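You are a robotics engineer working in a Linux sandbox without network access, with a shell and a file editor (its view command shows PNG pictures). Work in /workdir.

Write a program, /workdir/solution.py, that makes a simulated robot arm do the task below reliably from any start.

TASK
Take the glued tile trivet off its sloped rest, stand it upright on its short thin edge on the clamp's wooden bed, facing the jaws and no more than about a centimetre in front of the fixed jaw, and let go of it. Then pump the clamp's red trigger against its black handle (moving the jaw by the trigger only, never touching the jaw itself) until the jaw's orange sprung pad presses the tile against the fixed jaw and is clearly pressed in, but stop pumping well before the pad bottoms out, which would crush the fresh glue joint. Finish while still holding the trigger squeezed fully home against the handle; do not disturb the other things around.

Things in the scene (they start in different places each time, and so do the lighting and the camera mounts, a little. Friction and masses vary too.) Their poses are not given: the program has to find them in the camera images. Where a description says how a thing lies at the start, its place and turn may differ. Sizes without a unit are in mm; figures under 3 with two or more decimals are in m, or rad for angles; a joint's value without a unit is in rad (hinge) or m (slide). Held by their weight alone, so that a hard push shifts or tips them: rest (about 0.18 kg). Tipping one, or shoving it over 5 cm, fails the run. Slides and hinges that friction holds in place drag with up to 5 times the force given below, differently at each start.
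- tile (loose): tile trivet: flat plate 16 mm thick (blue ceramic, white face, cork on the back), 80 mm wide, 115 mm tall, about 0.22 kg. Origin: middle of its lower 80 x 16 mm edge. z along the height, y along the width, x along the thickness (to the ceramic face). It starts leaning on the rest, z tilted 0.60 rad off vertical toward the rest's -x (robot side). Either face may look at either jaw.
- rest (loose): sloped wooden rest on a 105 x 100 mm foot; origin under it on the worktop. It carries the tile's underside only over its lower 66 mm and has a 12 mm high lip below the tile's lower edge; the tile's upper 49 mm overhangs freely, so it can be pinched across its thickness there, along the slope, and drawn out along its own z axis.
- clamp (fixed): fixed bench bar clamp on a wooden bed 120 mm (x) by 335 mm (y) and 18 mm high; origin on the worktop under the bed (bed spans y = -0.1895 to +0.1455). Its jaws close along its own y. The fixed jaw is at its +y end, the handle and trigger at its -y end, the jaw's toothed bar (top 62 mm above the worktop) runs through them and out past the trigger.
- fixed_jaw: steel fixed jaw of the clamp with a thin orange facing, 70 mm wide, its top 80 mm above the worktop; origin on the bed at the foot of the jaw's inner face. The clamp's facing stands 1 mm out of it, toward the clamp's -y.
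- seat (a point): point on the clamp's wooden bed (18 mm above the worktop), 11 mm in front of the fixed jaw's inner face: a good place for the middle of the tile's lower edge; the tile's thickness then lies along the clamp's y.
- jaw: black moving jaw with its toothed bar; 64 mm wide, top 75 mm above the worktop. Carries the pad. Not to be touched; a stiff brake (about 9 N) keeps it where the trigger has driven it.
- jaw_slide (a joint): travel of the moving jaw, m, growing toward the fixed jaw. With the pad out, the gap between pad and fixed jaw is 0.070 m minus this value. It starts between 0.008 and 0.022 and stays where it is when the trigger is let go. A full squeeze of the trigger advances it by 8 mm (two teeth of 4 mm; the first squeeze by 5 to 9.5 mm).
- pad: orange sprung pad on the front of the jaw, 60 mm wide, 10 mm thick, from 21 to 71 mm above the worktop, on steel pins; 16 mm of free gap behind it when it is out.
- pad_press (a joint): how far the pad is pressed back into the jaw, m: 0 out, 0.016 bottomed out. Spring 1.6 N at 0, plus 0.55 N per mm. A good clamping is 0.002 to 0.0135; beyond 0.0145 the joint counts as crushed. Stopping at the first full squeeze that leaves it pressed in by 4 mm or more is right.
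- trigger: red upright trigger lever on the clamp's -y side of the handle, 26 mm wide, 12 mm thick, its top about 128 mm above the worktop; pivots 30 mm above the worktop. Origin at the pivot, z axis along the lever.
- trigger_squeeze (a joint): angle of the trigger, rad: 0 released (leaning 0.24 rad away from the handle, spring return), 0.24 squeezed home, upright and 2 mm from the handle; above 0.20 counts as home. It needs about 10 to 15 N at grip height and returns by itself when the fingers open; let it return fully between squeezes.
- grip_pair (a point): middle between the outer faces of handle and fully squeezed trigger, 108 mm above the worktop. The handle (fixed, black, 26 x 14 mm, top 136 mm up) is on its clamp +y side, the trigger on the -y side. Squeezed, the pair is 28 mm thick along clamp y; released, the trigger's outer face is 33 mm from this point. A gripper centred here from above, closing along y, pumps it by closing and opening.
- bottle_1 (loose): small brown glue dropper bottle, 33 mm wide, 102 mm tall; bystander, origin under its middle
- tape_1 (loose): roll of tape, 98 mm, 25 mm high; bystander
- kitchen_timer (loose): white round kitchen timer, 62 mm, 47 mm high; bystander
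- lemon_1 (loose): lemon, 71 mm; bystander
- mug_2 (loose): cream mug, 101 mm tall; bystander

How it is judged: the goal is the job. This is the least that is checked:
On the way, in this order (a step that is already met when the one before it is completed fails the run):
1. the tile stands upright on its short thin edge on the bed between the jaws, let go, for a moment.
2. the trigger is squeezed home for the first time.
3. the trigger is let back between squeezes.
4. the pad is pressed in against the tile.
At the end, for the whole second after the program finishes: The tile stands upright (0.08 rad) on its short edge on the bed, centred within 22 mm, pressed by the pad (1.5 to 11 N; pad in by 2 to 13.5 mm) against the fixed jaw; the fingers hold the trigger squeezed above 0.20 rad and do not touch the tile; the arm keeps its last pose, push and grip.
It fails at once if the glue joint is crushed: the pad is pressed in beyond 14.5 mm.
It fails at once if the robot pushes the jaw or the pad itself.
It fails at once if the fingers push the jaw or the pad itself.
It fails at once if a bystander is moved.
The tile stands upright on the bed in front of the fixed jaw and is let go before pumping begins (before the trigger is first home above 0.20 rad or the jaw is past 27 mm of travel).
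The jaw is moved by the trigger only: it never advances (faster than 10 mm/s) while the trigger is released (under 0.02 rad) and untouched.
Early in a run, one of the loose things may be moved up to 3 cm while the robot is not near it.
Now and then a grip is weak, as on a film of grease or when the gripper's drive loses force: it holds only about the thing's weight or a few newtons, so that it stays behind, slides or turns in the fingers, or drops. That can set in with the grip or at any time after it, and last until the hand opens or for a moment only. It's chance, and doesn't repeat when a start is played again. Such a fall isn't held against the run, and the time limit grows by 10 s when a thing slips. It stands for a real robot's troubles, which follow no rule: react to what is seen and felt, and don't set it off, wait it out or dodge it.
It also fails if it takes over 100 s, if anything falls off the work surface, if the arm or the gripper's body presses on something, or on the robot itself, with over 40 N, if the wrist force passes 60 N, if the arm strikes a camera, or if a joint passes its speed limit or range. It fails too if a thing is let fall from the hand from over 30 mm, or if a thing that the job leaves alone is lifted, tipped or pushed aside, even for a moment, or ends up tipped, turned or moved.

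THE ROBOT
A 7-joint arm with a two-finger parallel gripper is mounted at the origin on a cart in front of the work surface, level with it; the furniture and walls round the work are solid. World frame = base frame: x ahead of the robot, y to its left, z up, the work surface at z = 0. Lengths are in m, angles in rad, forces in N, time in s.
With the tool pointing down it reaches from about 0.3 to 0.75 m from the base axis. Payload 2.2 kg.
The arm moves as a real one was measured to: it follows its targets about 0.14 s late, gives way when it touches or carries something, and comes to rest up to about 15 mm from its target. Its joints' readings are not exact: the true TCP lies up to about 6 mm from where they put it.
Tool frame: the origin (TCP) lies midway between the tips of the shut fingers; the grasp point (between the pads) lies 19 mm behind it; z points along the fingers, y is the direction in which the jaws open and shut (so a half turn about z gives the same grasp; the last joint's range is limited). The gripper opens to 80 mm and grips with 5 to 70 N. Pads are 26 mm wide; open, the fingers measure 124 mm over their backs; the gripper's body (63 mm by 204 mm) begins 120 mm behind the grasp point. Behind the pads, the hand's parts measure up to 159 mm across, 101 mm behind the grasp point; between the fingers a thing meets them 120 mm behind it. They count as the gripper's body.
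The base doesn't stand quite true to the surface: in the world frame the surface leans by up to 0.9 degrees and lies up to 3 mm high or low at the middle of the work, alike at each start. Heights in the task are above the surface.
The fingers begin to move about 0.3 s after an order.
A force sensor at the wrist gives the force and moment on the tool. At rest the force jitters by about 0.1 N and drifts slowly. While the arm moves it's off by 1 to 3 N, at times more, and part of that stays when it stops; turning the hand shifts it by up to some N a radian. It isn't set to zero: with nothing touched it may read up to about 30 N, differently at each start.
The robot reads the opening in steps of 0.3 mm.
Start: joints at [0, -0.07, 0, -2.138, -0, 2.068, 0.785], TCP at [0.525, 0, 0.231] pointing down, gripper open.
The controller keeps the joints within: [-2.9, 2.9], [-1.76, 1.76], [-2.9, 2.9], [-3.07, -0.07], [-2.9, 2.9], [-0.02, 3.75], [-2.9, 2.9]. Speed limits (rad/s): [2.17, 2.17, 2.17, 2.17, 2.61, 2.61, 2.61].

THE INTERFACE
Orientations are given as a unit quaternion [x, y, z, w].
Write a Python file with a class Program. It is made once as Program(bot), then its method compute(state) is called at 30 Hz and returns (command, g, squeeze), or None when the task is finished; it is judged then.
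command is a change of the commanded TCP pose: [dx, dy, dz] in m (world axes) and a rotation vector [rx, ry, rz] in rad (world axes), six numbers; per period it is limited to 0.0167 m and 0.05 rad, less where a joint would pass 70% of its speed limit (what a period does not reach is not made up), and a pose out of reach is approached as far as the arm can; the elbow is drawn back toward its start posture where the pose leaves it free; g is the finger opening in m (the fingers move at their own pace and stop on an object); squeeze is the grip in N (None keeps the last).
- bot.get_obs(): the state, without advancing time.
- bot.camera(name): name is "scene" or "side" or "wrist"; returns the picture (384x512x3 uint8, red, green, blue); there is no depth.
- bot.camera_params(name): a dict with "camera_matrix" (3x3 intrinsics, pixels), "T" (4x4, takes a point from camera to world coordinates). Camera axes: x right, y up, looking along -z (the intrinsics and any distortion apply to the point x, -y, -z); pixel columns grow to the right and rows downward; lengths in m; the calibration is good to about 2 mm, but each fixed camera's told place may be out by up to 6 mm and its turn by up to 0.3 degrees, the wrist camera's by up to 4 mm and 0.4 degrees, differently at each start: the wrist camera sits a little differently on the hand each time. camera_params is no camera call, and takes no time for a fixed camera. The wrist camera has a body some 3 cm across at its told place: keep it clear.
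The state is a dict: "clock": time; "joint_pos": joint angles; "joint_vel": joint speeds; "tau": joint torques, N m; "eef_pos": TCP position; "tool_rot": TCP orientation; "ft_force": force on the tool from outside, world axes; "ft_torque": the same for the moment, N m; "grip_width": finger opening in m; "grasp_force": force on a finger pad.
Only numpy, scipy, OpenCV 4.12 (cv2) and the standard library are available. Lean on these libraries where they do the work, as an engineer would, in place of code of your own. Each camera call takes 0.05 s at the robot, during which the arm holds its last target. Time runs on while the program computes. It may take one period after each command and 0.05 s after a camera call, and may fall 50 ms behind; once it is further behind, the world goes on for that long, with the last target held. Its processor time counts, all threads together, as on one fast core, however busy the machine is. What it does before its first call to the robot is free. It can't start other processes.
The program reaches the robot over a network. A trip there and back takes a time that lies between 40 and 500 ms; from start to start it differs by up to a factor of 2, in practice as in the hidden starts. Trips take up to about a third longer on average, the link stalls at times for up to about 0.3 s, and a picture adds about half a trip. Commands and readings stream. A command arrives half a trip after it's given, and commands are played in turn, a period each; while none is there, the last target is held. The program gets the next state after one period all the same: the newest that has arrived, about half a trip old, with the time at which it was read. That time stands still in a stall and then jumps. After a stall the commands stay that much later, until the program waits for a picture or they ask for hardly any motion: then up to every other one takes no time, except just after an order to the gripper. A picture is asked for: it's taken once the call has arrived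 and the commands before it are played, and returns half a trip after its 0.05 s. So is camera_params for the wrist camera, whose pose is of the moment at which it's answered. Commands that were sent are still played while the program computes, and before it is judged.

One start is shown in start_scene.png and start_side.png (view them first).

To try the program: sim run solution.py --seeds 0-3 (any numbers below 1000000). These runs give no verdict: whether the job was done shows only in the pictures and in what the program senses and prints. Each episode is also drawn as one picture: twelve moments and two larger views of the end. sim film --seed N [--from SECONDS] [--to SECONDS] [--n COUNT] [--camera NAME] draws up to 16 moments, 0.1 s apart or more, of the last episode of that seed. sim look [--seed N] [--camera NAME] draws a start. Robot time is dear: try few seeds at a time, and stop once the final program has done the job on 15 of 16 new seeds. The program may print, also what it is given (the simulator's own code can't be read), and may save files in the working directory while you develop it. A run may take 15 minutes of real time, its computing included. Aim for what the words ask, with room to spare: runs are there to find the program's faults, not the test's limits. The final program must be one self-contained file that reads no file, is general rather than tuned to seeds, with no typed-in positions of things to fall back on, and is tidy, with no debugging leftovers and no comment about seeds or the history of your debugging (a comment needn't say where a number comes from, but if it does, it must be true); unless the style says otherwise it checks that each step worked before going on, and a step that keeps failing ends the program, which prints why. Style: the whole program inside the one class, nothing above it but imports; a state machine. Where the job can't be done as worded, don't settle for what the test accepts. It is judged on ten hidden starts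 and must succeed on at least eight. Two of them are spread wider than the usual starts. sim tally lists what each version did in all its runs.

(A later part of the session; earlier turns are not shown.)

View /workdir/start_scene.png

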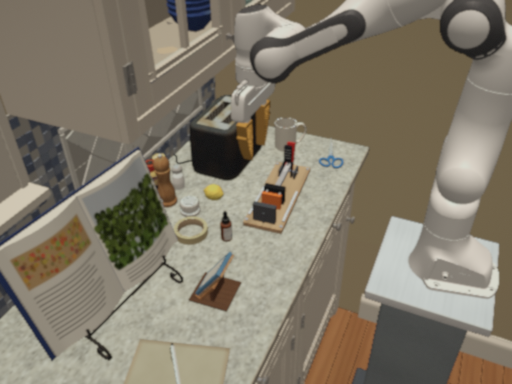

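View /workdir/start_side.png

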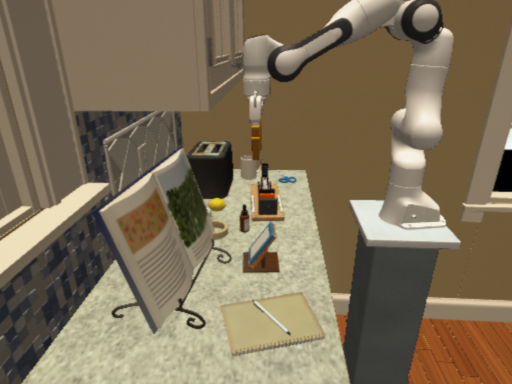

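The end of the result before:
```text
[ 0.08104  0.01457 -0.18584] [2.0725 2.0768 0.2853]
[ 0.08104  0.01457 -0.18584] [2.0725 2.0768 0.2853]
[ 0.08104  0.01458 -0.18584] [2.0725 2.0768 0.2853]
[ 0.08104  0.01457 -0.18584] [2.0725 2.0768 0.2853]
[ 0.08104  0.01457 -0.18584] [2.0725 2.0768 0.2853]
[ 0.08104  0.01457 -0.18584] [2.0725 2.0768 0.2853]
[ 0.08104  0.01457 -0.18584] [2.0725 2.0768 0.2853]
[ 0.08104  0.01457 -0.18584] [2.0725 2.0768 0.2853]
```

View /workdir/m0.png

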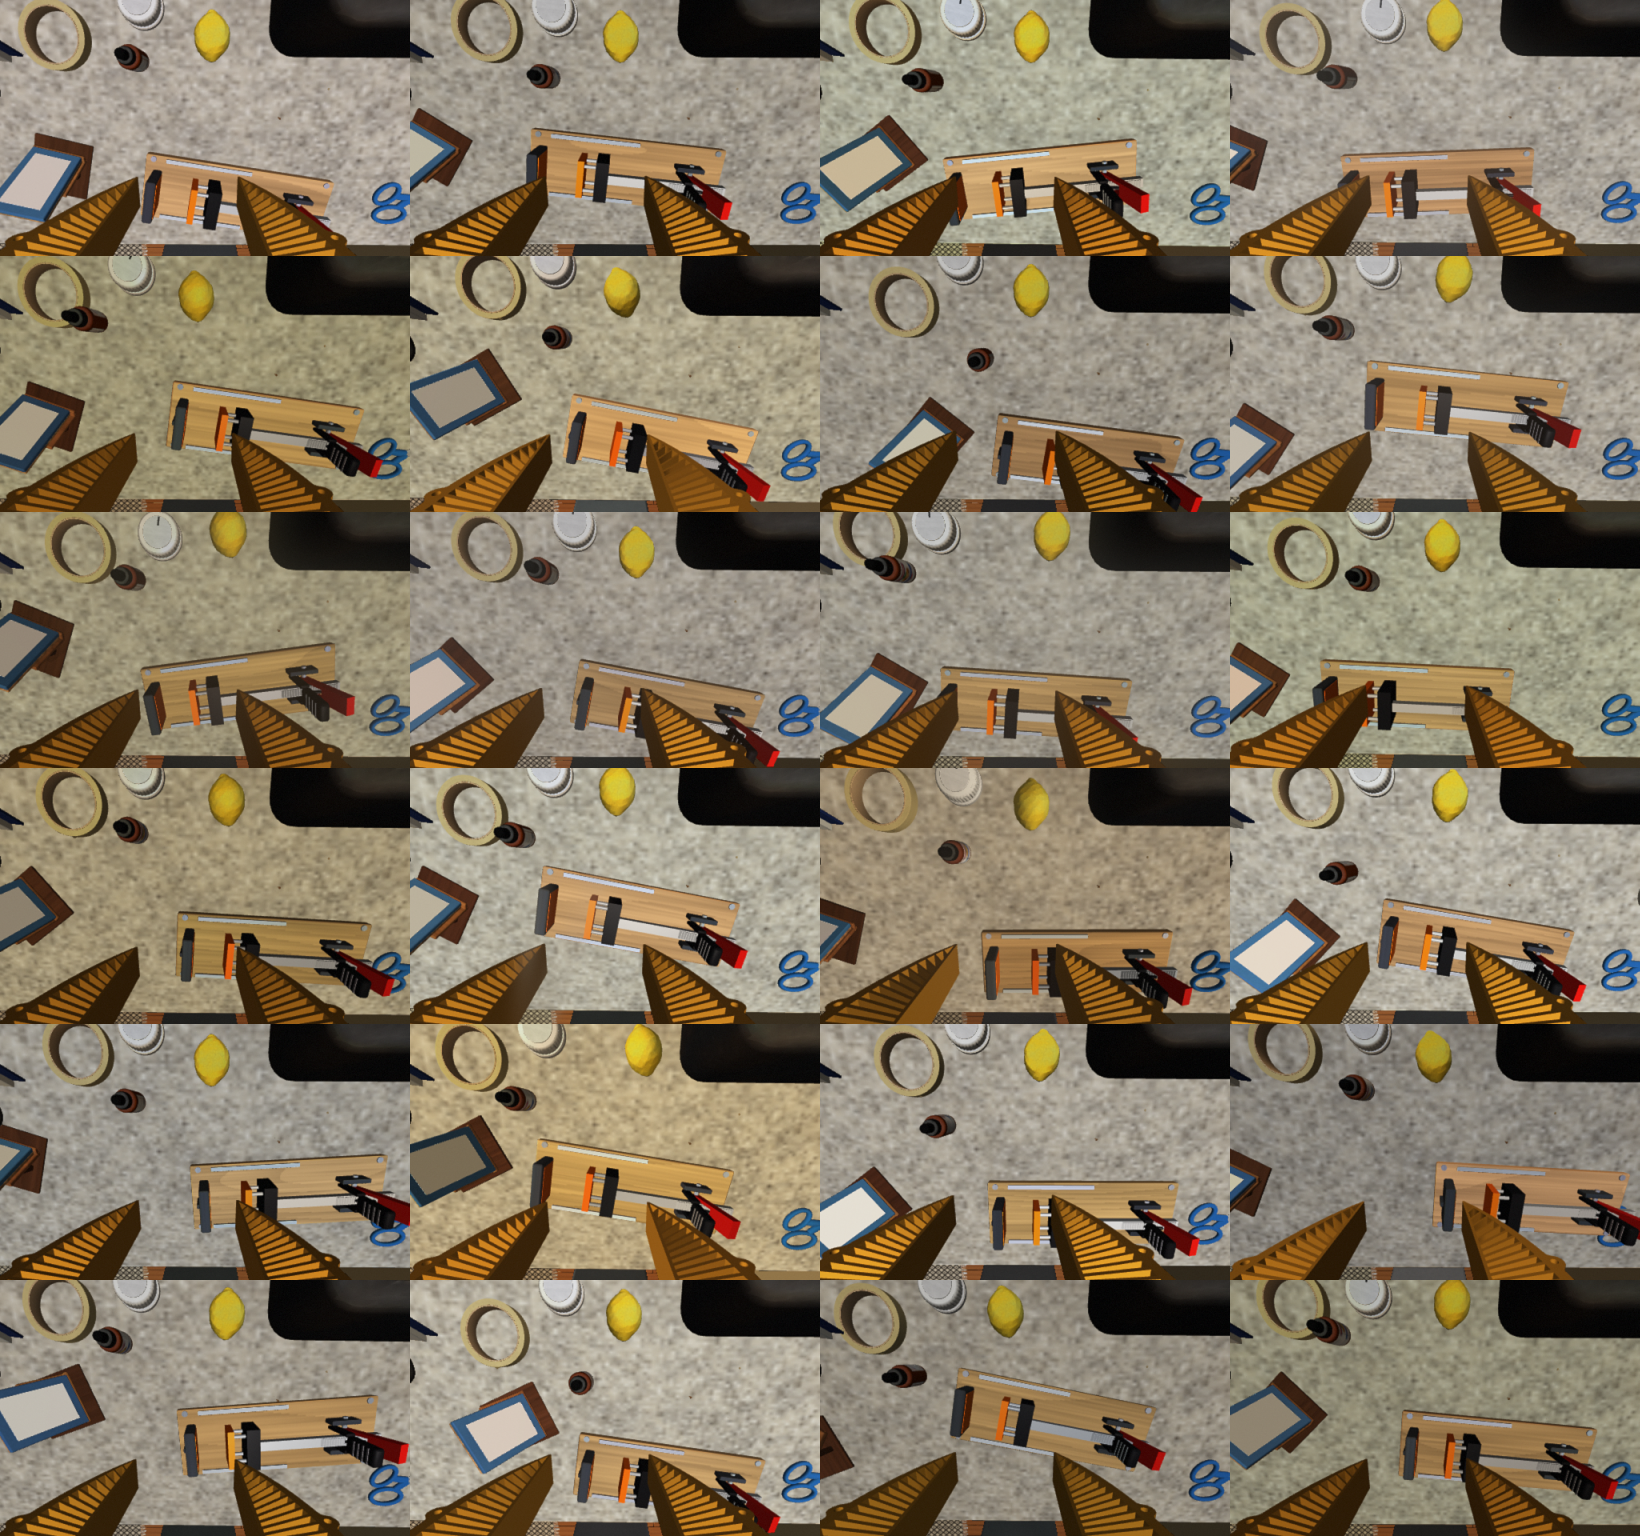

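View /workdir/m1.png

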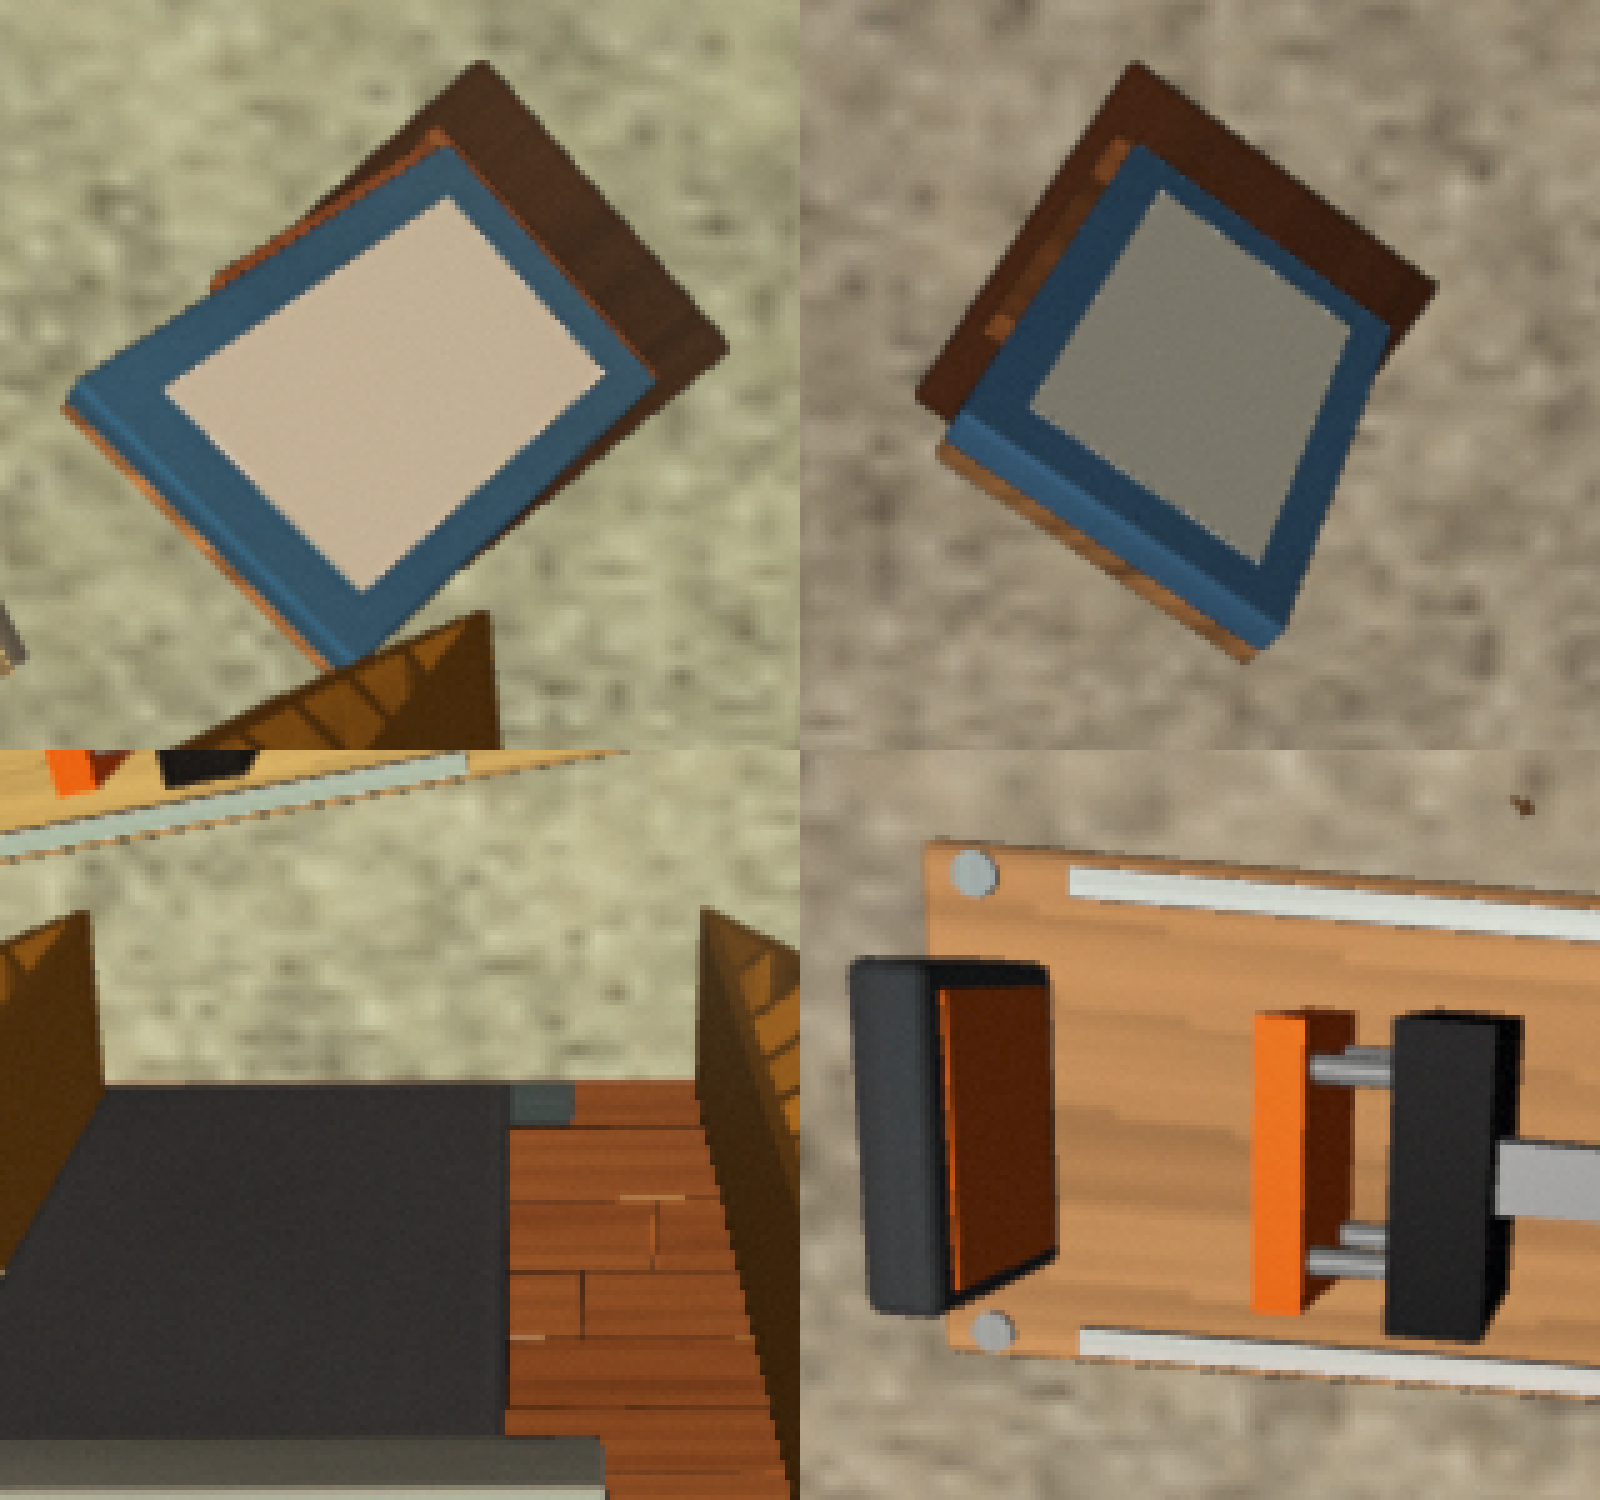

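```bash
cd /workdir; cat > v.py <<'E'
import cv2,numpy as np,pickle,glob,itertools
from scipy.spatial.transform import Rotation as R
from scipy.optimize import least_squares
K=np.array([[300.03835815,0,254.46212529],[0,300.03835815,195.55192394],[0,0,1]])
FL=np.diag([1,-1,-1,1.])
def pose(p,rv=(0,0,0)):
    T=np.eye(4);T[:3,:3]=R.from_rotvec(rv).as_matrix();T[:3,3]=p;return T
def ap(T,P): return np.asarray(P)@T[:3,:3].T+T[:3,3]
def proj(C,P):
    q=ap(C,P)@K.T; return q[...,:2]/q[...,2:]
def chans(im):
    f=im.astype(np.float32); f/=np.median(f[:220:4,::4].reshape(-1,3),0)
    r,g,b=cv2.split(f); s=r+g+b+.15
    return dict(warm=(r-b)/s,cool=(b-r)/s,red=(r-g)/s,dark=-np.sqrt(f.max(2))*.7,blue=np.clip((b-r)/s,0,1),white=np.sqrt(r)*.7,sat=(r-b)/s)
def corners(b): return np.array(list(itertools.product(*np.reshape(b,(3,2)))))/1000
def samples(C,b):
    c=corners(b); uv=proj(C,c); h=cv2.convexHull(uv.astype(np.float32),returnPoints=False).ravel()
    W=[];N=[]
    for i,j in zip(h,np.roll(h,-1)):
        d=uv[j]-uv[i];L=np.linalg.norm(d)
        if L<6: continue
        n=np.array([d[1],-d[0]])/L
        if n@(uv[i]-uv.mean(0))<0:n=-n
        for t in np.linspace(2.5/L,1-2.5/L,int(min(L/3,40))):
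            w=np.zeros(8);w[i]=1-t;w[j]=t;W.append(w);N.append(n)
    return np.array(W),np.array(N)
def search(ch,uv,N,r):
    t=np.arange(-r-1,r+1.01,.25,dtype=np.float32)
    m=(uv[:,None]+N[:,None]*t[None,:,None]).astype(np.float32)
    v=cv2.remap(ch,m[...,0],m[...,1],cv2.INTER_LINEAR,borderMode=cv2.BORDER_REPLICATE)
    v=cv2.GaussianBlur(v,(9,1),2)
    g=v[:,:-8]-v[:,8:];k=g.argmax(1)
    ok=(g.max(1)>.04)&(k>0)&(k<g.shape[1]-1)&(uv[:,0]>3)&(uv[:,0]<508)&(uv[:,1]>3)
    return uv+N*t[4:-4][k][:,None],ok
def draw(im,C,boxes,s=3):
    o=cv2.resize(im[...,::-1],None,fx=s,fy=s,interpolation=cv2.INTER_CUBIC)
    for b,L in boxes:
        uv=(proj(C@L,corners(b))+.5)*s-.5
        cv2.polylines(o,[(cv2.convexHull(uv.astype(np.float32))*16).astype(np.int32)],True,(0,255,0),1,cv2.LINE_AA,4)
    return o
E
cat > g1.py <<'E'
from v import *
out=[]
for f in sorted(glob.glob('d/ex1*')):
  sh,_=pickle.load(open(f,'rb'))
  im,T=sh[4][1],sh[4][2]['T']; C=np.linalg.inv(T@FL); ch=chans(im)
  m=(ch['warm']>.1).astype(np.uint8); m[220:]=0
  n,l,st,_=cv2.connectedComponentsWithStats(m);k=1+st[1:,4].argmax();v,u=np.nonzero((l==k)&(ch['red']<.2))
  d=np.c_[u,v,u*0+1]@np.linalg.inv(K).T@(T@FL)[:3,:3].T;P=T[:3,3]+d*((.018-T[2,3])/d[:,2:])
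  (x,y),(w,h),a=cv2.minAreaRect((P[:,:2]*1000).astype(np.float32));print(x,y,w,h,a)
  a=np.radians(a if w<h else a-90); X=pose([x/1e3,y/1e3,0],[0,0,a])@pose([0,.022,0])
  bed=[-60,60,-189.5,145.5,0,18]
  for i in (4,5,6,7):
    im,T=sh[i][1],sh[i][2]['T']; C=np.linalg.inv(T@FL); ch=chans(im); x=np.zeros(6)
    for r in (8,4,2):
      W,N=samples(C@X@pose(x[:3],x[3:]),bed);P=W@corners(bed);e,ok=search(ch['warm'],proj(C@X@pose(x[:3],x[3:]),P),N,r)
      s=least_squares(lambda x:np.r_[((proj(C@X@pose(x[:3],x[3:]),P)-e)*N).sum(1)[ok],x[3:5]/.01],x,loss='soft_l1',f_scale=.5);x=s.x
    print(x.round(4),np.median(abs(s.fun)),ok.mean()); out.append((im,C@X@pose(x[:3],x[3:]),C))
pickle.dump(out,open('d/cl.pkl','wb'))
rows=[]
for i,z in [(2,.018),(1,.075),(6,.075),(5,.08),(2,.13)]:
  im,C,_=out[i]; ys,xs=np.meshgrid(.16-np.arange(1480)/4000,.065-np.arange(360)/4000)
  uv=proj(C,np.stack([xs,ys,xs*0+z],-1)).astype(np.float32);o=cv2.remap(im[...,::-1].copy(),uv[...,0],uv[...,1],cv2.INTER_CUBIC)
  for y in range(-200,160,10):
    c=(160-y)*4;cv2.line(o,(c,250),(c,270),(0,255,0));cv2.putText(o,str(y),(c-12,12),0,.35,(255,0,0));cv2.line(o,(c,14),(c,30),(255,0,0))
  rows.append(o)
cv2.imwrite('m0.png',np.vstack(rows))
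E
python3 g1.py
```

View /workdir/m0.png

```text
464.7840270996094 -90.66619873046875 118.71209716796875 335.1012878417969 9.791691780090332
[-0.0005 -0.0007 -0.0011  0.0066  0.001   0.0009] 0.27149664337472207 0.9708029197080292
[ 0.0009  0.0017 -0.0138 -0.0896 -0.0062  0.0009] 0.16425848658185171 0.7124183006535948
[ 0.0003 -0.0001 -0.0023  0.0027 -0.0043  0.0017] 0.20177505108788105 0.8639455782312925
[ 1.000e-04 -7.100e-03 -2.530e-02 -1.201e-01  1.400e-03 -8.000e-03] 0.2004105103836413 0.6159420289855072
472.6614990234375 -187.62969970703125 366.7065124511719 118.6205825805664 84.51248931884766
[-0.0004  0.0025 -0.0016  0.0143  0.0016  0.0003] 0.126811385996263 0.7391304347826086
[ 0.0006  0.0006 -0.0026  0.0052  0.0004  0.0019] 0.23616565006338308 0.5424836601307189
[ 0.004   0.0017  0.0089 -0.1117 -0.3869  0.016 ] 0.30106739293029955 0.5533333333333333
[-0.0003  0.0011 -0.0208 -0.1475  0.0016  0.026 ] 0.25243966968016485 0.5185185185185185
```

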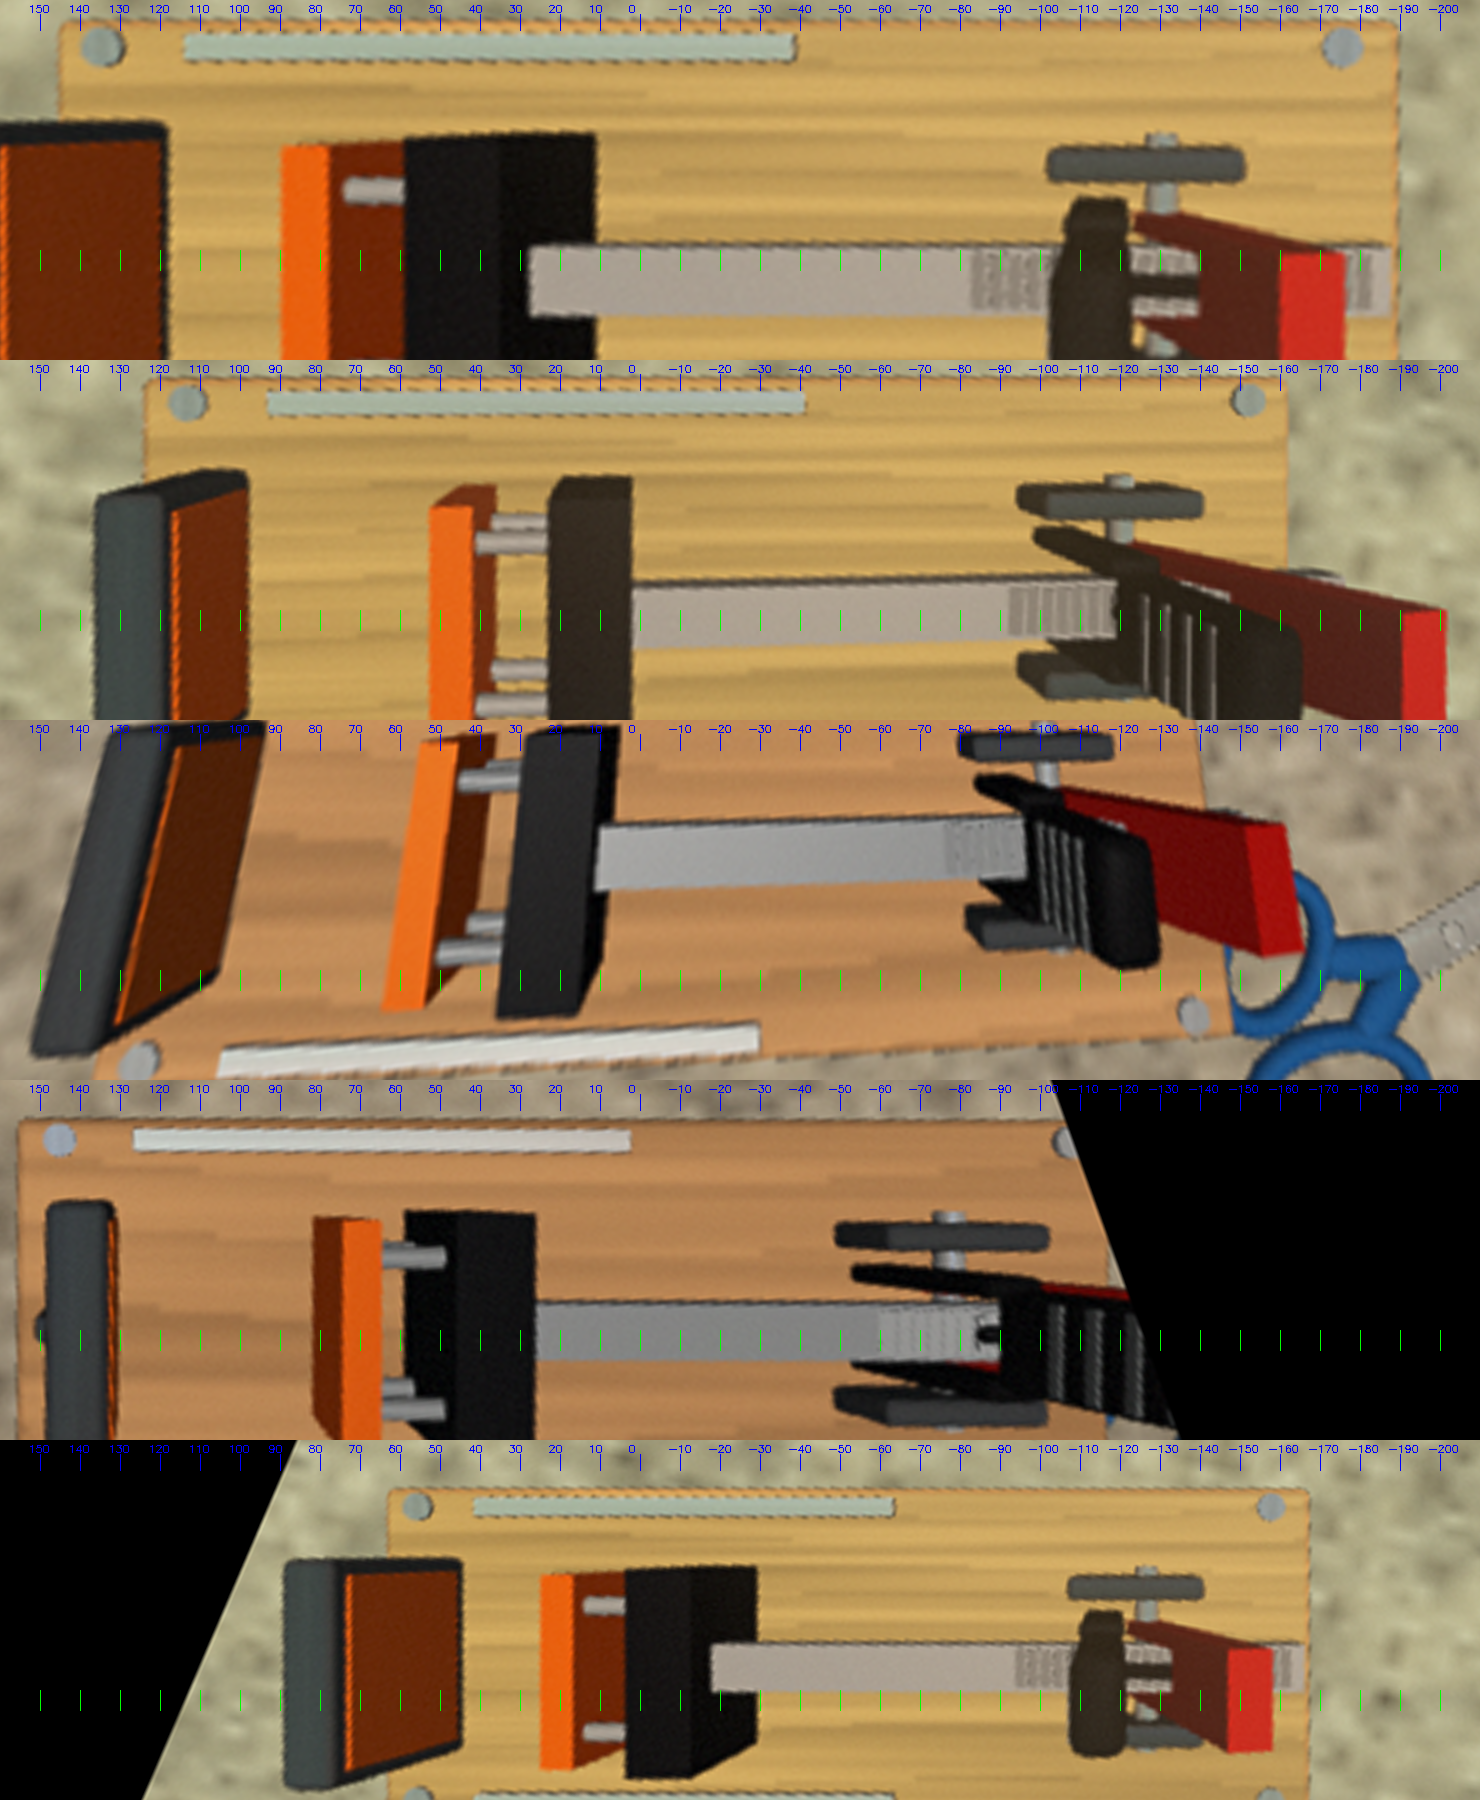

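```bash
cd /workdir; cat >> v.py <<'E'
def samp(C,c,keep=None):
    uv=proj(C,c); h=cv2.convexHull(uv.astype(np.float32),returnPoints=False).ravel()
    W=[np.zeros(8)+1/8];N=[np.zeros(2)]
    for i,j in zip(h,np.roll(h,-1)):
        d=uv[j]-uv[i];L=np.linalg.norm(d)
        if L<6: continue
        n=np.array([d[1],-d[0]])/L
        if n@(uv[i]-uv.mean(0))<0:n=-n
        for t in np.linspace(2.5/L,1-2.5/L,int(min(L/3,30))):
            w=np.zeros(8);w[i]=1-t;w[j]=t;W.append(w);N.append(n)
    return np.array(W),np.array(N)
def fit(model,x0,sig,radii=(6,4,3,2,2,2)):
    x=x0.copy()
    for r in radii:
        D=[]
        for ch,C,c in model(x):
            W,N=samp(C,c); e,ok=search(ch,proj(C,W@c),N,r); D.append((W[ok],N[ok],e[ok]))
        res=lambda x:np.concatenate([((proj(C,W@c)-e)*N).sum(1) for (ch,C,c),(W,N,e) in zip(model(x),D)])
        rob=lambda e,s=r/4:np.sign(e)*s*np.sqrt(np.log1p((e/s)**2))
        x=least_squares(lambda x:np.r_[rob(res(x)),(x-x0)/sig],x,x_scale=sig,max_nfev=15).x
    print('res',np.median(abs(res(x))),len(res(x)))
    return x
def drw(im,items,s=3):
    o=cv2.resize(im[...,::-1],None,fx=s,fy=s,interpolation=cv2.INTER_CUBIC)
    for _,C,c in items:
        uv=(proj(C,c)+.5)*s-.5
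        cv2.polylines(o,[(cv2.convexHull(uv.astype(np.float32))*16).astype(np.int32)],True,(0,255,0),1,cv2.LINE_AA,4)
    return o
E
cat > g2.py <<'E'
from v import *
np.set_printoptions(suppress=True,precision=2,linewidth=150)
o=pickle.load(open('d/cl.pkl','rb'));CH=[chans(a[0]) for a in o]
X=[np.linalg.inv(o[k][2])@o[k][1] for k in (0,4)]
X=[pose(x[:3,3],[0,0,R.from_matrix(x[:3,:3]).as_rotvec()[2]]) for x in X]
def one(x,i):
    fy,fy2,jt,py,h0,h1,r0,r1,rx0,rx1,rz,gap,tl=x[:13];s=x[13+i//4];d=x[15+6*i:21+6*i]/1000
    C=o[i][2]@X[i//4]@pose(d[:3],d[3:]);c=CH[i];p=47.5+s
    return [(c['warm'],C,corners([-60,60,-189.5,145.5,0,18])),(c['dark'],C,corners([-35,35,fy,fy2,18,80])),(c['warm'],C,corners([-30,30,p-10,p,21,71])),
     (c['dark'],C,corners([-32,32,p-10-gap-jt,p-10-gap,20,75])),(c['dark'],C,corners([-13,13,h0,h1,18,136])),
     (c['red'],C,ap(pose([0,py/1e3,.03],[.24,0,0]),corners([-13,13,-6,6,0,tl]))),(c['cool'],C,corners([rx0,rx1,r0,r1,18,rz])),(c['cool'],C,corners([-rx1,-rx0,r0,r1,18,rz]))]
x0=np.r_[117.5,135.5,20,-129.5,-121.5,-107.5,-38,113,50,57,20,16,98,11,15,np.zeros(48)]
x=fit(lambda x:sum([one(x,i) for i in range(8)],[]),x0,np.r_[np.ones(15)*3,np.tile([3,3,3,5,5,10],8)])
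print(x[:15],x[15:].reshape(8,6),sep='\n')
cv2.imwrite('m0.png',np.vstack([drw(o[i][0],one(x,i))[180:750] for i in (1,2,6)]))
# fingers
M=pose([0.08104,0.01457,-0.18584],[2.0725,2.0768,0.2853])@FL
ims=[cv2.imread(f'L/w{i}.png')[...,::-1] for i in range(30)];CH=[chans(a) for a in ims]
def onef(x,i):
    w,w2,t0,t1,z0=x[:5];d=x[5+3*i:8+3*i]/1000
    C=np.linalg.inv(pose(d)@M)
    return [(CH[i]['warm'],C,np.array([[a*ww,sg*(40.1+y),z] for a in(-1,1) for ww,y,z in[(w,0,z0),(w,t0,z0),(w2,0,-40),(w2,t1,-40)]])/1000) for sg in(-1,1)]
x=fit(lambda x:sum([onef(x,i) for i in range(30)],[]),np.r_[12,13,1,11,0,np.zeros(90)],np.r_[np.ones(5)*5,np.ones(90)*2],(10,8,5,3,2,2))
print(x[:5],x[5:].reshape(-1,3).T,sep='\n')
cv2.imwrite('m1.png',np.vstack([drw(ims[i],onef(x,i))[600:960] for i in (0,1,2,4)]))
# tile
for f in sorted(glob.glob('d/ex1*')):
  sh,_=pickle.load(open(f,'rb'));im,T=sh[3][1],sh[3][2]['T'];c=chans(im);C=np.linalg.inv(T@FL)
  cs,h=cv2.findContours((c['blue']>.1).astype(np.uint8),cv2.RETR_CCOMP,cv2.CHAIN_APPROX_NONE)
  q=max([k for k,hh in zip(cs,h[0]) if hh[3]>=0],key=cv2.contourArea);q=cv2.approxPolyN(cv2.convexHull(q),4).reshape(4,2)
  TP=lambda x:pose(x[:3]/1e3,[0,0,x[3]/1e3])@pose([0,0,0],[0,-.6+x[4]/1e3,0])
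  Q=np.array([[8,-30,12],[8,30,12],[8,30,103],[8,-30,103]])/1e3
  b=min([least_squares(lambda x:np.r_[(proj(C@TP(x),Q)-np.roll(q[::s],k,0)).ravel(),x[4],(x[2]-15)/10],np.array([500,250,15,-700,0.])) for k in range(4) for s in(1,-1)],key=lambda s:s.cost);print(b.x,b.cost)
  md=lambda x:[(c['blue'],C@TP(x),corners([x[8],8,-40,40,0,115])),(c['white'],C@TP(x),corners([8,8.2,-x[5],x[5],x[6],x[7]]))]
  print(fit(md,np.r_[b.x,30,12,103,-4],np.r_[20,20,20,100,10,5,5,5,3]))
E
time python3 g2.py
```

View /workdir/m0.png

View /workdir/m1.png

```text
res 0.23647388647268625 3148
[ 117.09  131.29   19.97 -128.92 -120.86 -107.56  -38.75  112.86   50.12   57.     19.2    18.24  100.2    11.15   21.86]
[[-0.37 -0.17 -0.99  2.8  -2.67  0.03]
 [ 0.93  1.06 -1.22  2.93 -4.62  1.24]
 [ 0.61  0.62 -0.72  2.45 -2.81  0.03]
 [-1.01 -2.59 -1.11  0.72 -2.6  -0.36]
 [-0.17  0.54 -0.44  1.31 -0.88  1.21]
 [ 1.04  1.43  0.06  1.2  -4.12  0.2 ]
 [ 0.41  1.65 -0.44  1.69 -0.3   0.98]
 [ 3.28  0.55  0.71 -2.58 -2.93 -0.35]]
res 0.22949048425482993 2366
[12.78 14.01 -0.35 16.26 -5.07]
[[ 0.23 -0.38  0.81 -2.18 -2.3  -4.83 -1.81 -1.77 -1.01 -2.17  0.13  0.92 -3.23 -2.02 -0.34 -2.05  0.26 -4.37  0.12 -1.34 -1.54 -3.24 -0.63 -1.08
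  -4.82 -0.62  0.81 -2.07 -4.07  0.23]
 [-1.63  2.09 -1.11 -0.62 -0.51 -1.59 -1.75  0.28  0.73 -2.28  1.89 -1.86 -0.12 -2.69 -1.4   3.2   0.05  0.   -1.08  1.46 -0.58 -0.96 -1.22 -0.91
   2.7   1.95  0.4  -3.03  0.98 -0.95]
 [ 0.48 -0.37 -1.73  0.98 -4.2  -1.96  2.03  0.1  -0.37 -0.87 -2.49 -2.38  1.31  0.16 -0.57  0.28 -0.6   0.6   1.65 -1.03 -0.86 -0.14 -1.88  1.57
  -2.41  0.08  0.48 -2.92 -2.12  0.81]]
[ 502.63  295.79   23.42 -868.44   -0.04] 0.9496571532941909
res 0.010215207677587301 181
[ 499.71  299.32   12.98 -871.12    1.96   29.67   11.08  103.89   -1.92]
[ 546.73  165.4    24.69 -586.25   -0.07] 1.4834413377374385
res 0.05437857359363955 158
[ 545.73  164.78   13.1  -589.65   -0.39   29.6    10.67  104.55   -2.26]

real	0m25.822s
user	1m22.223s
sys	0m0.337s
```

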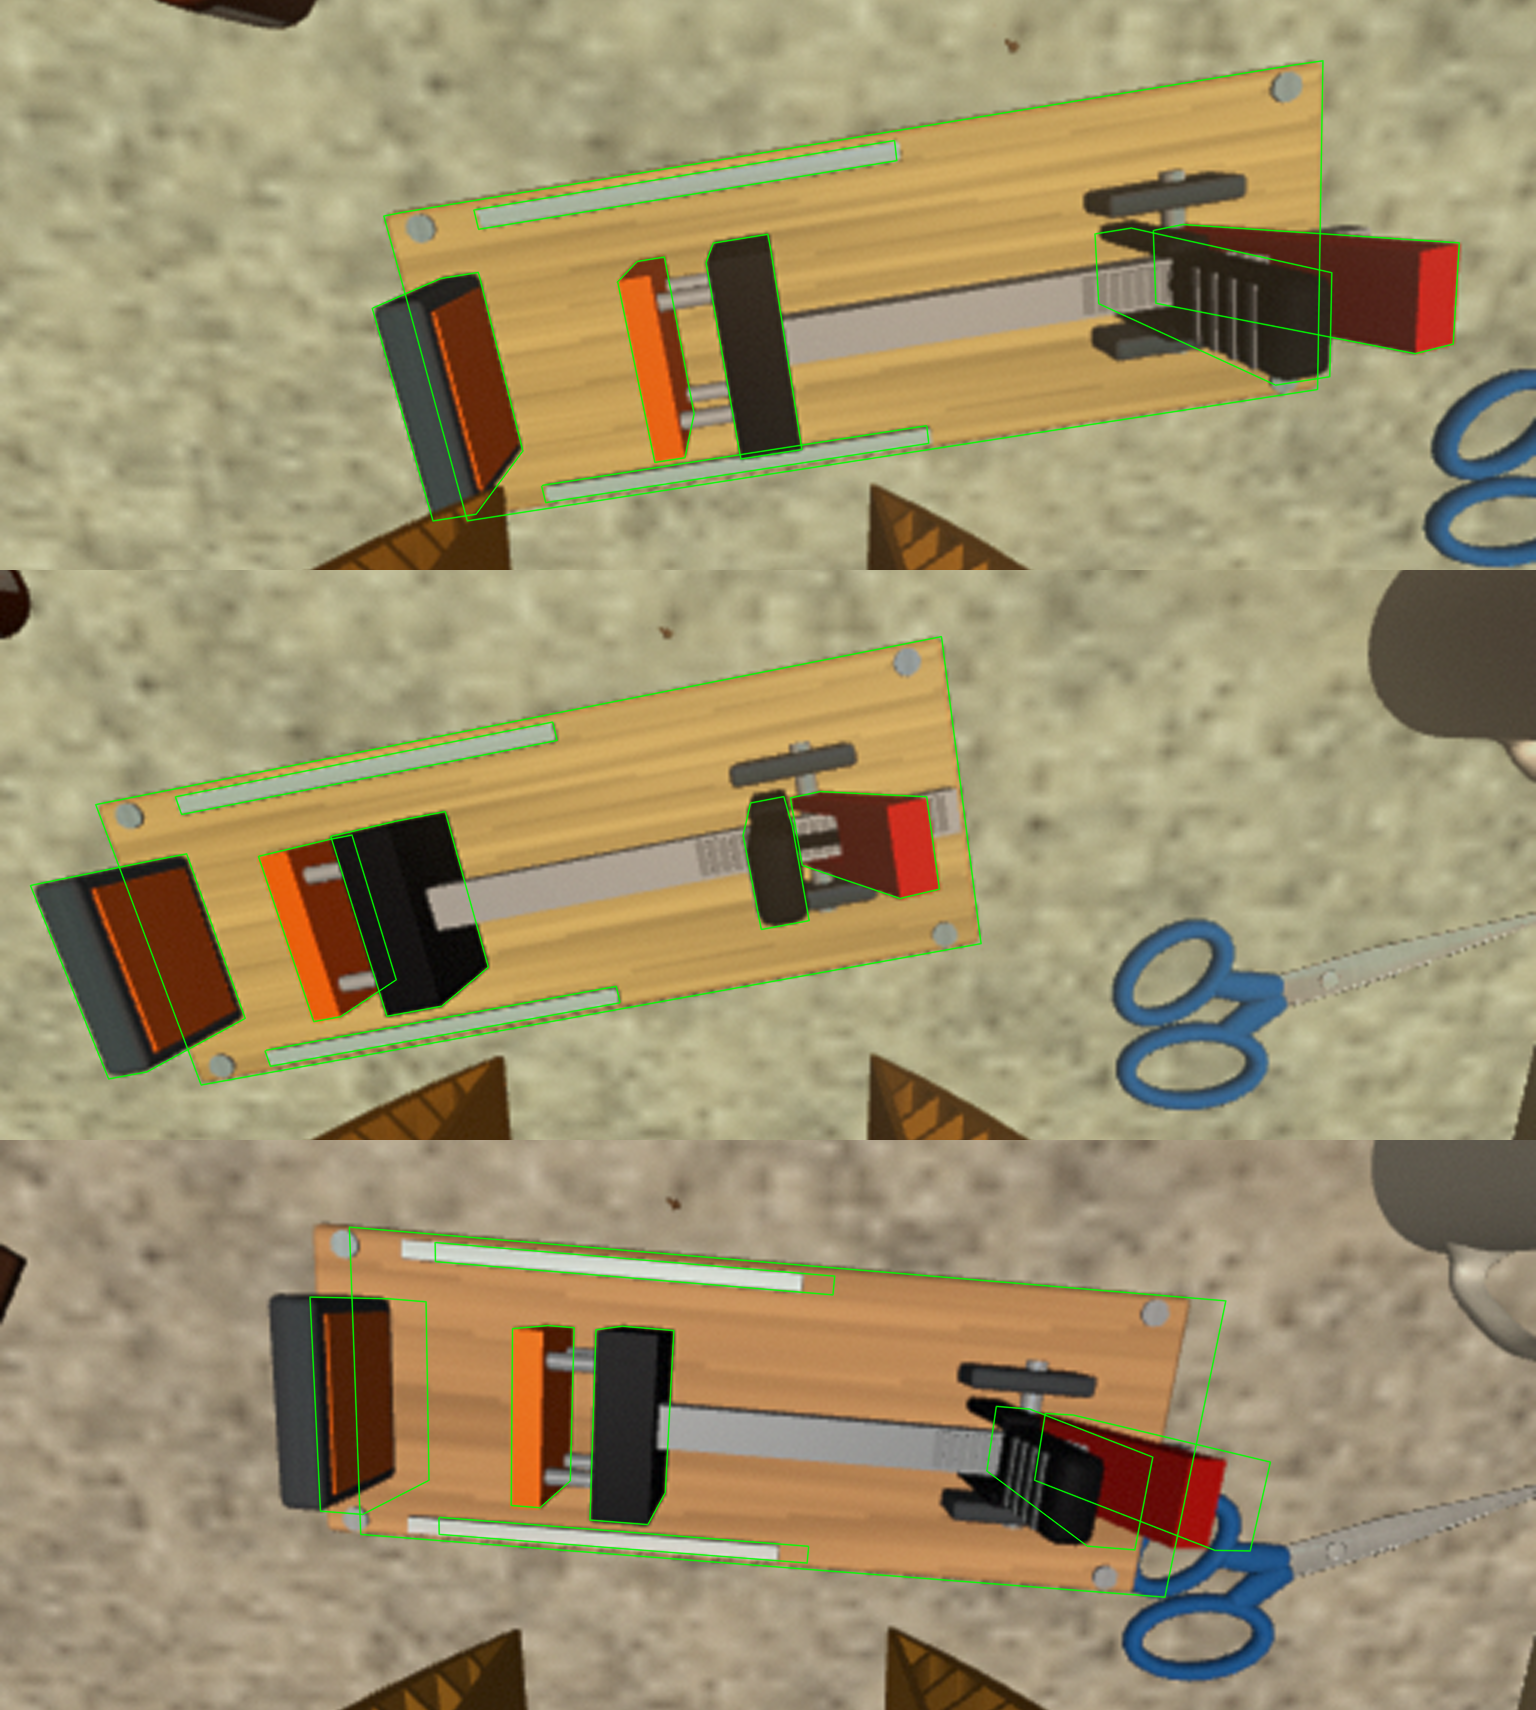

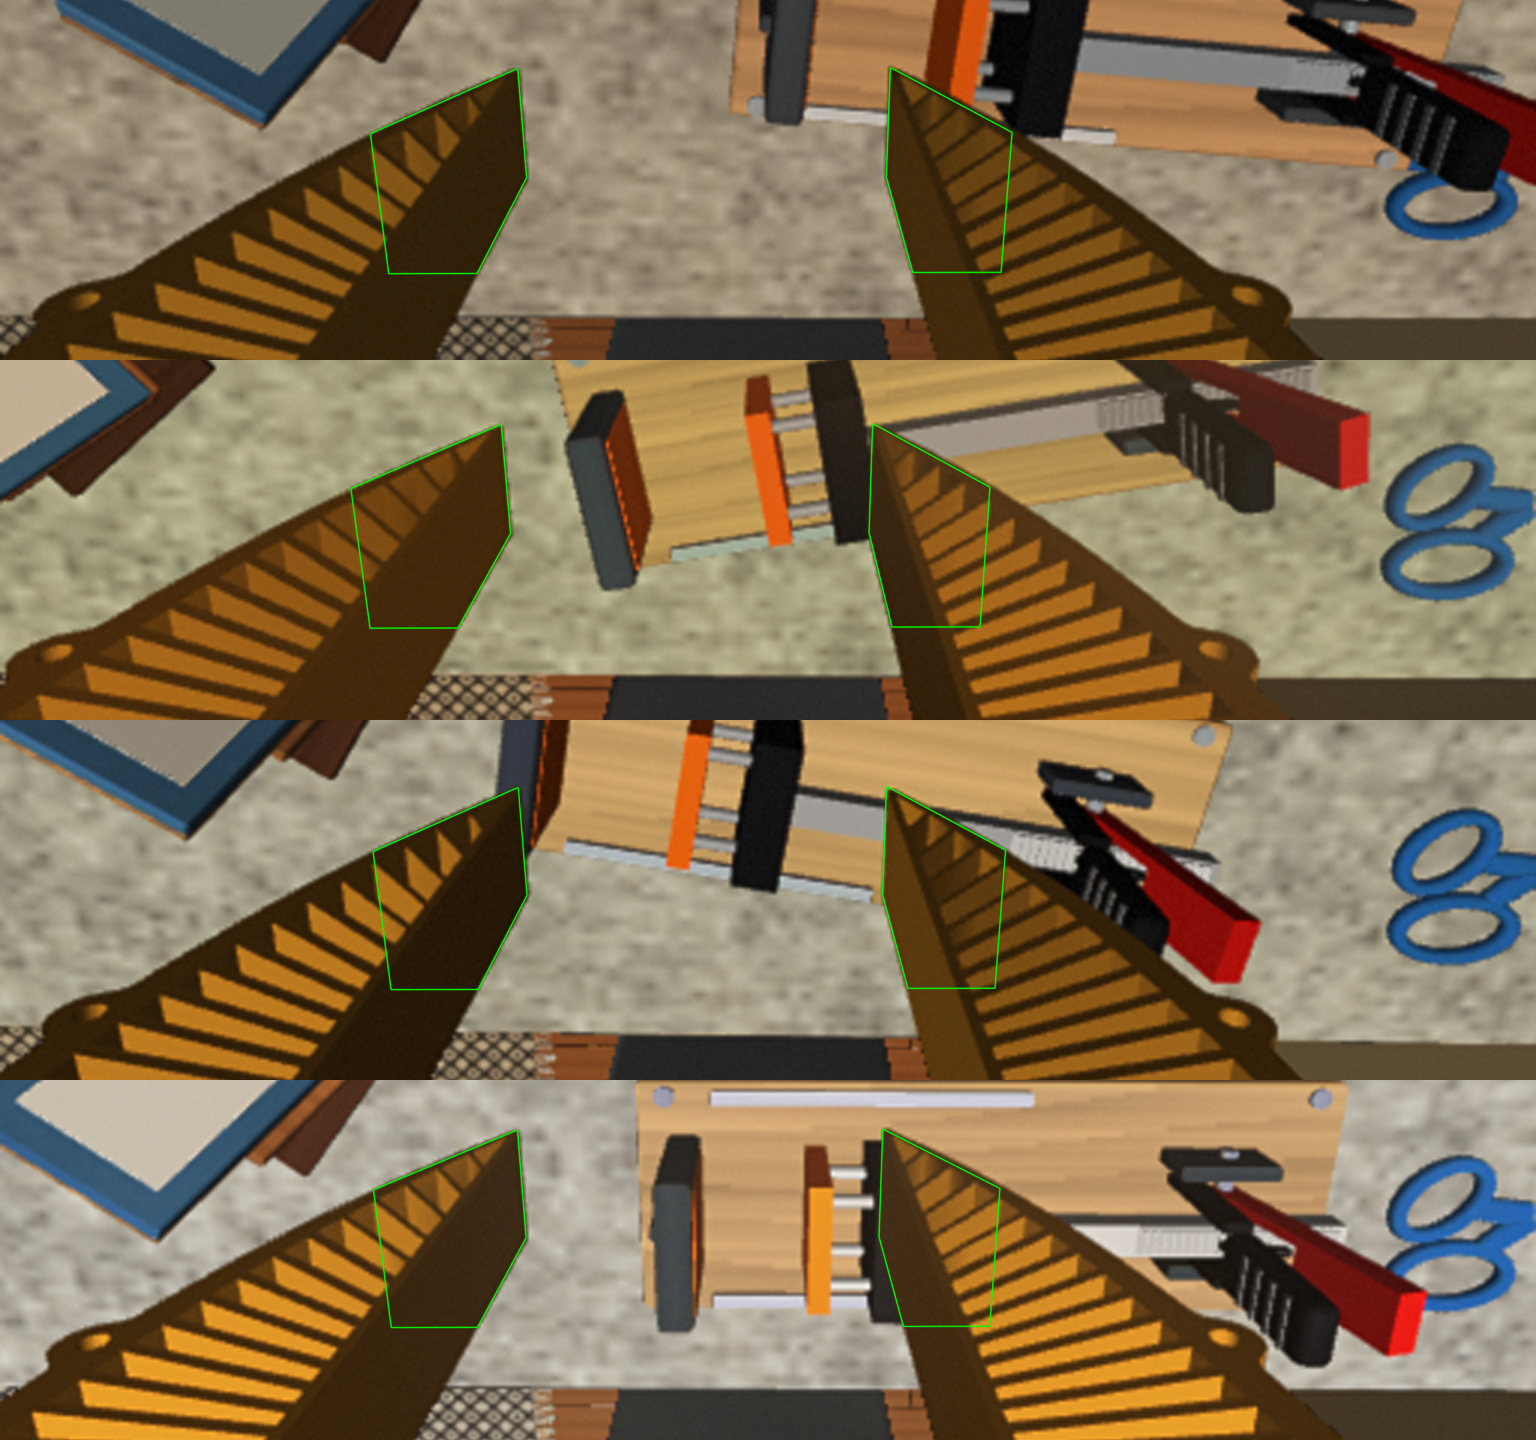

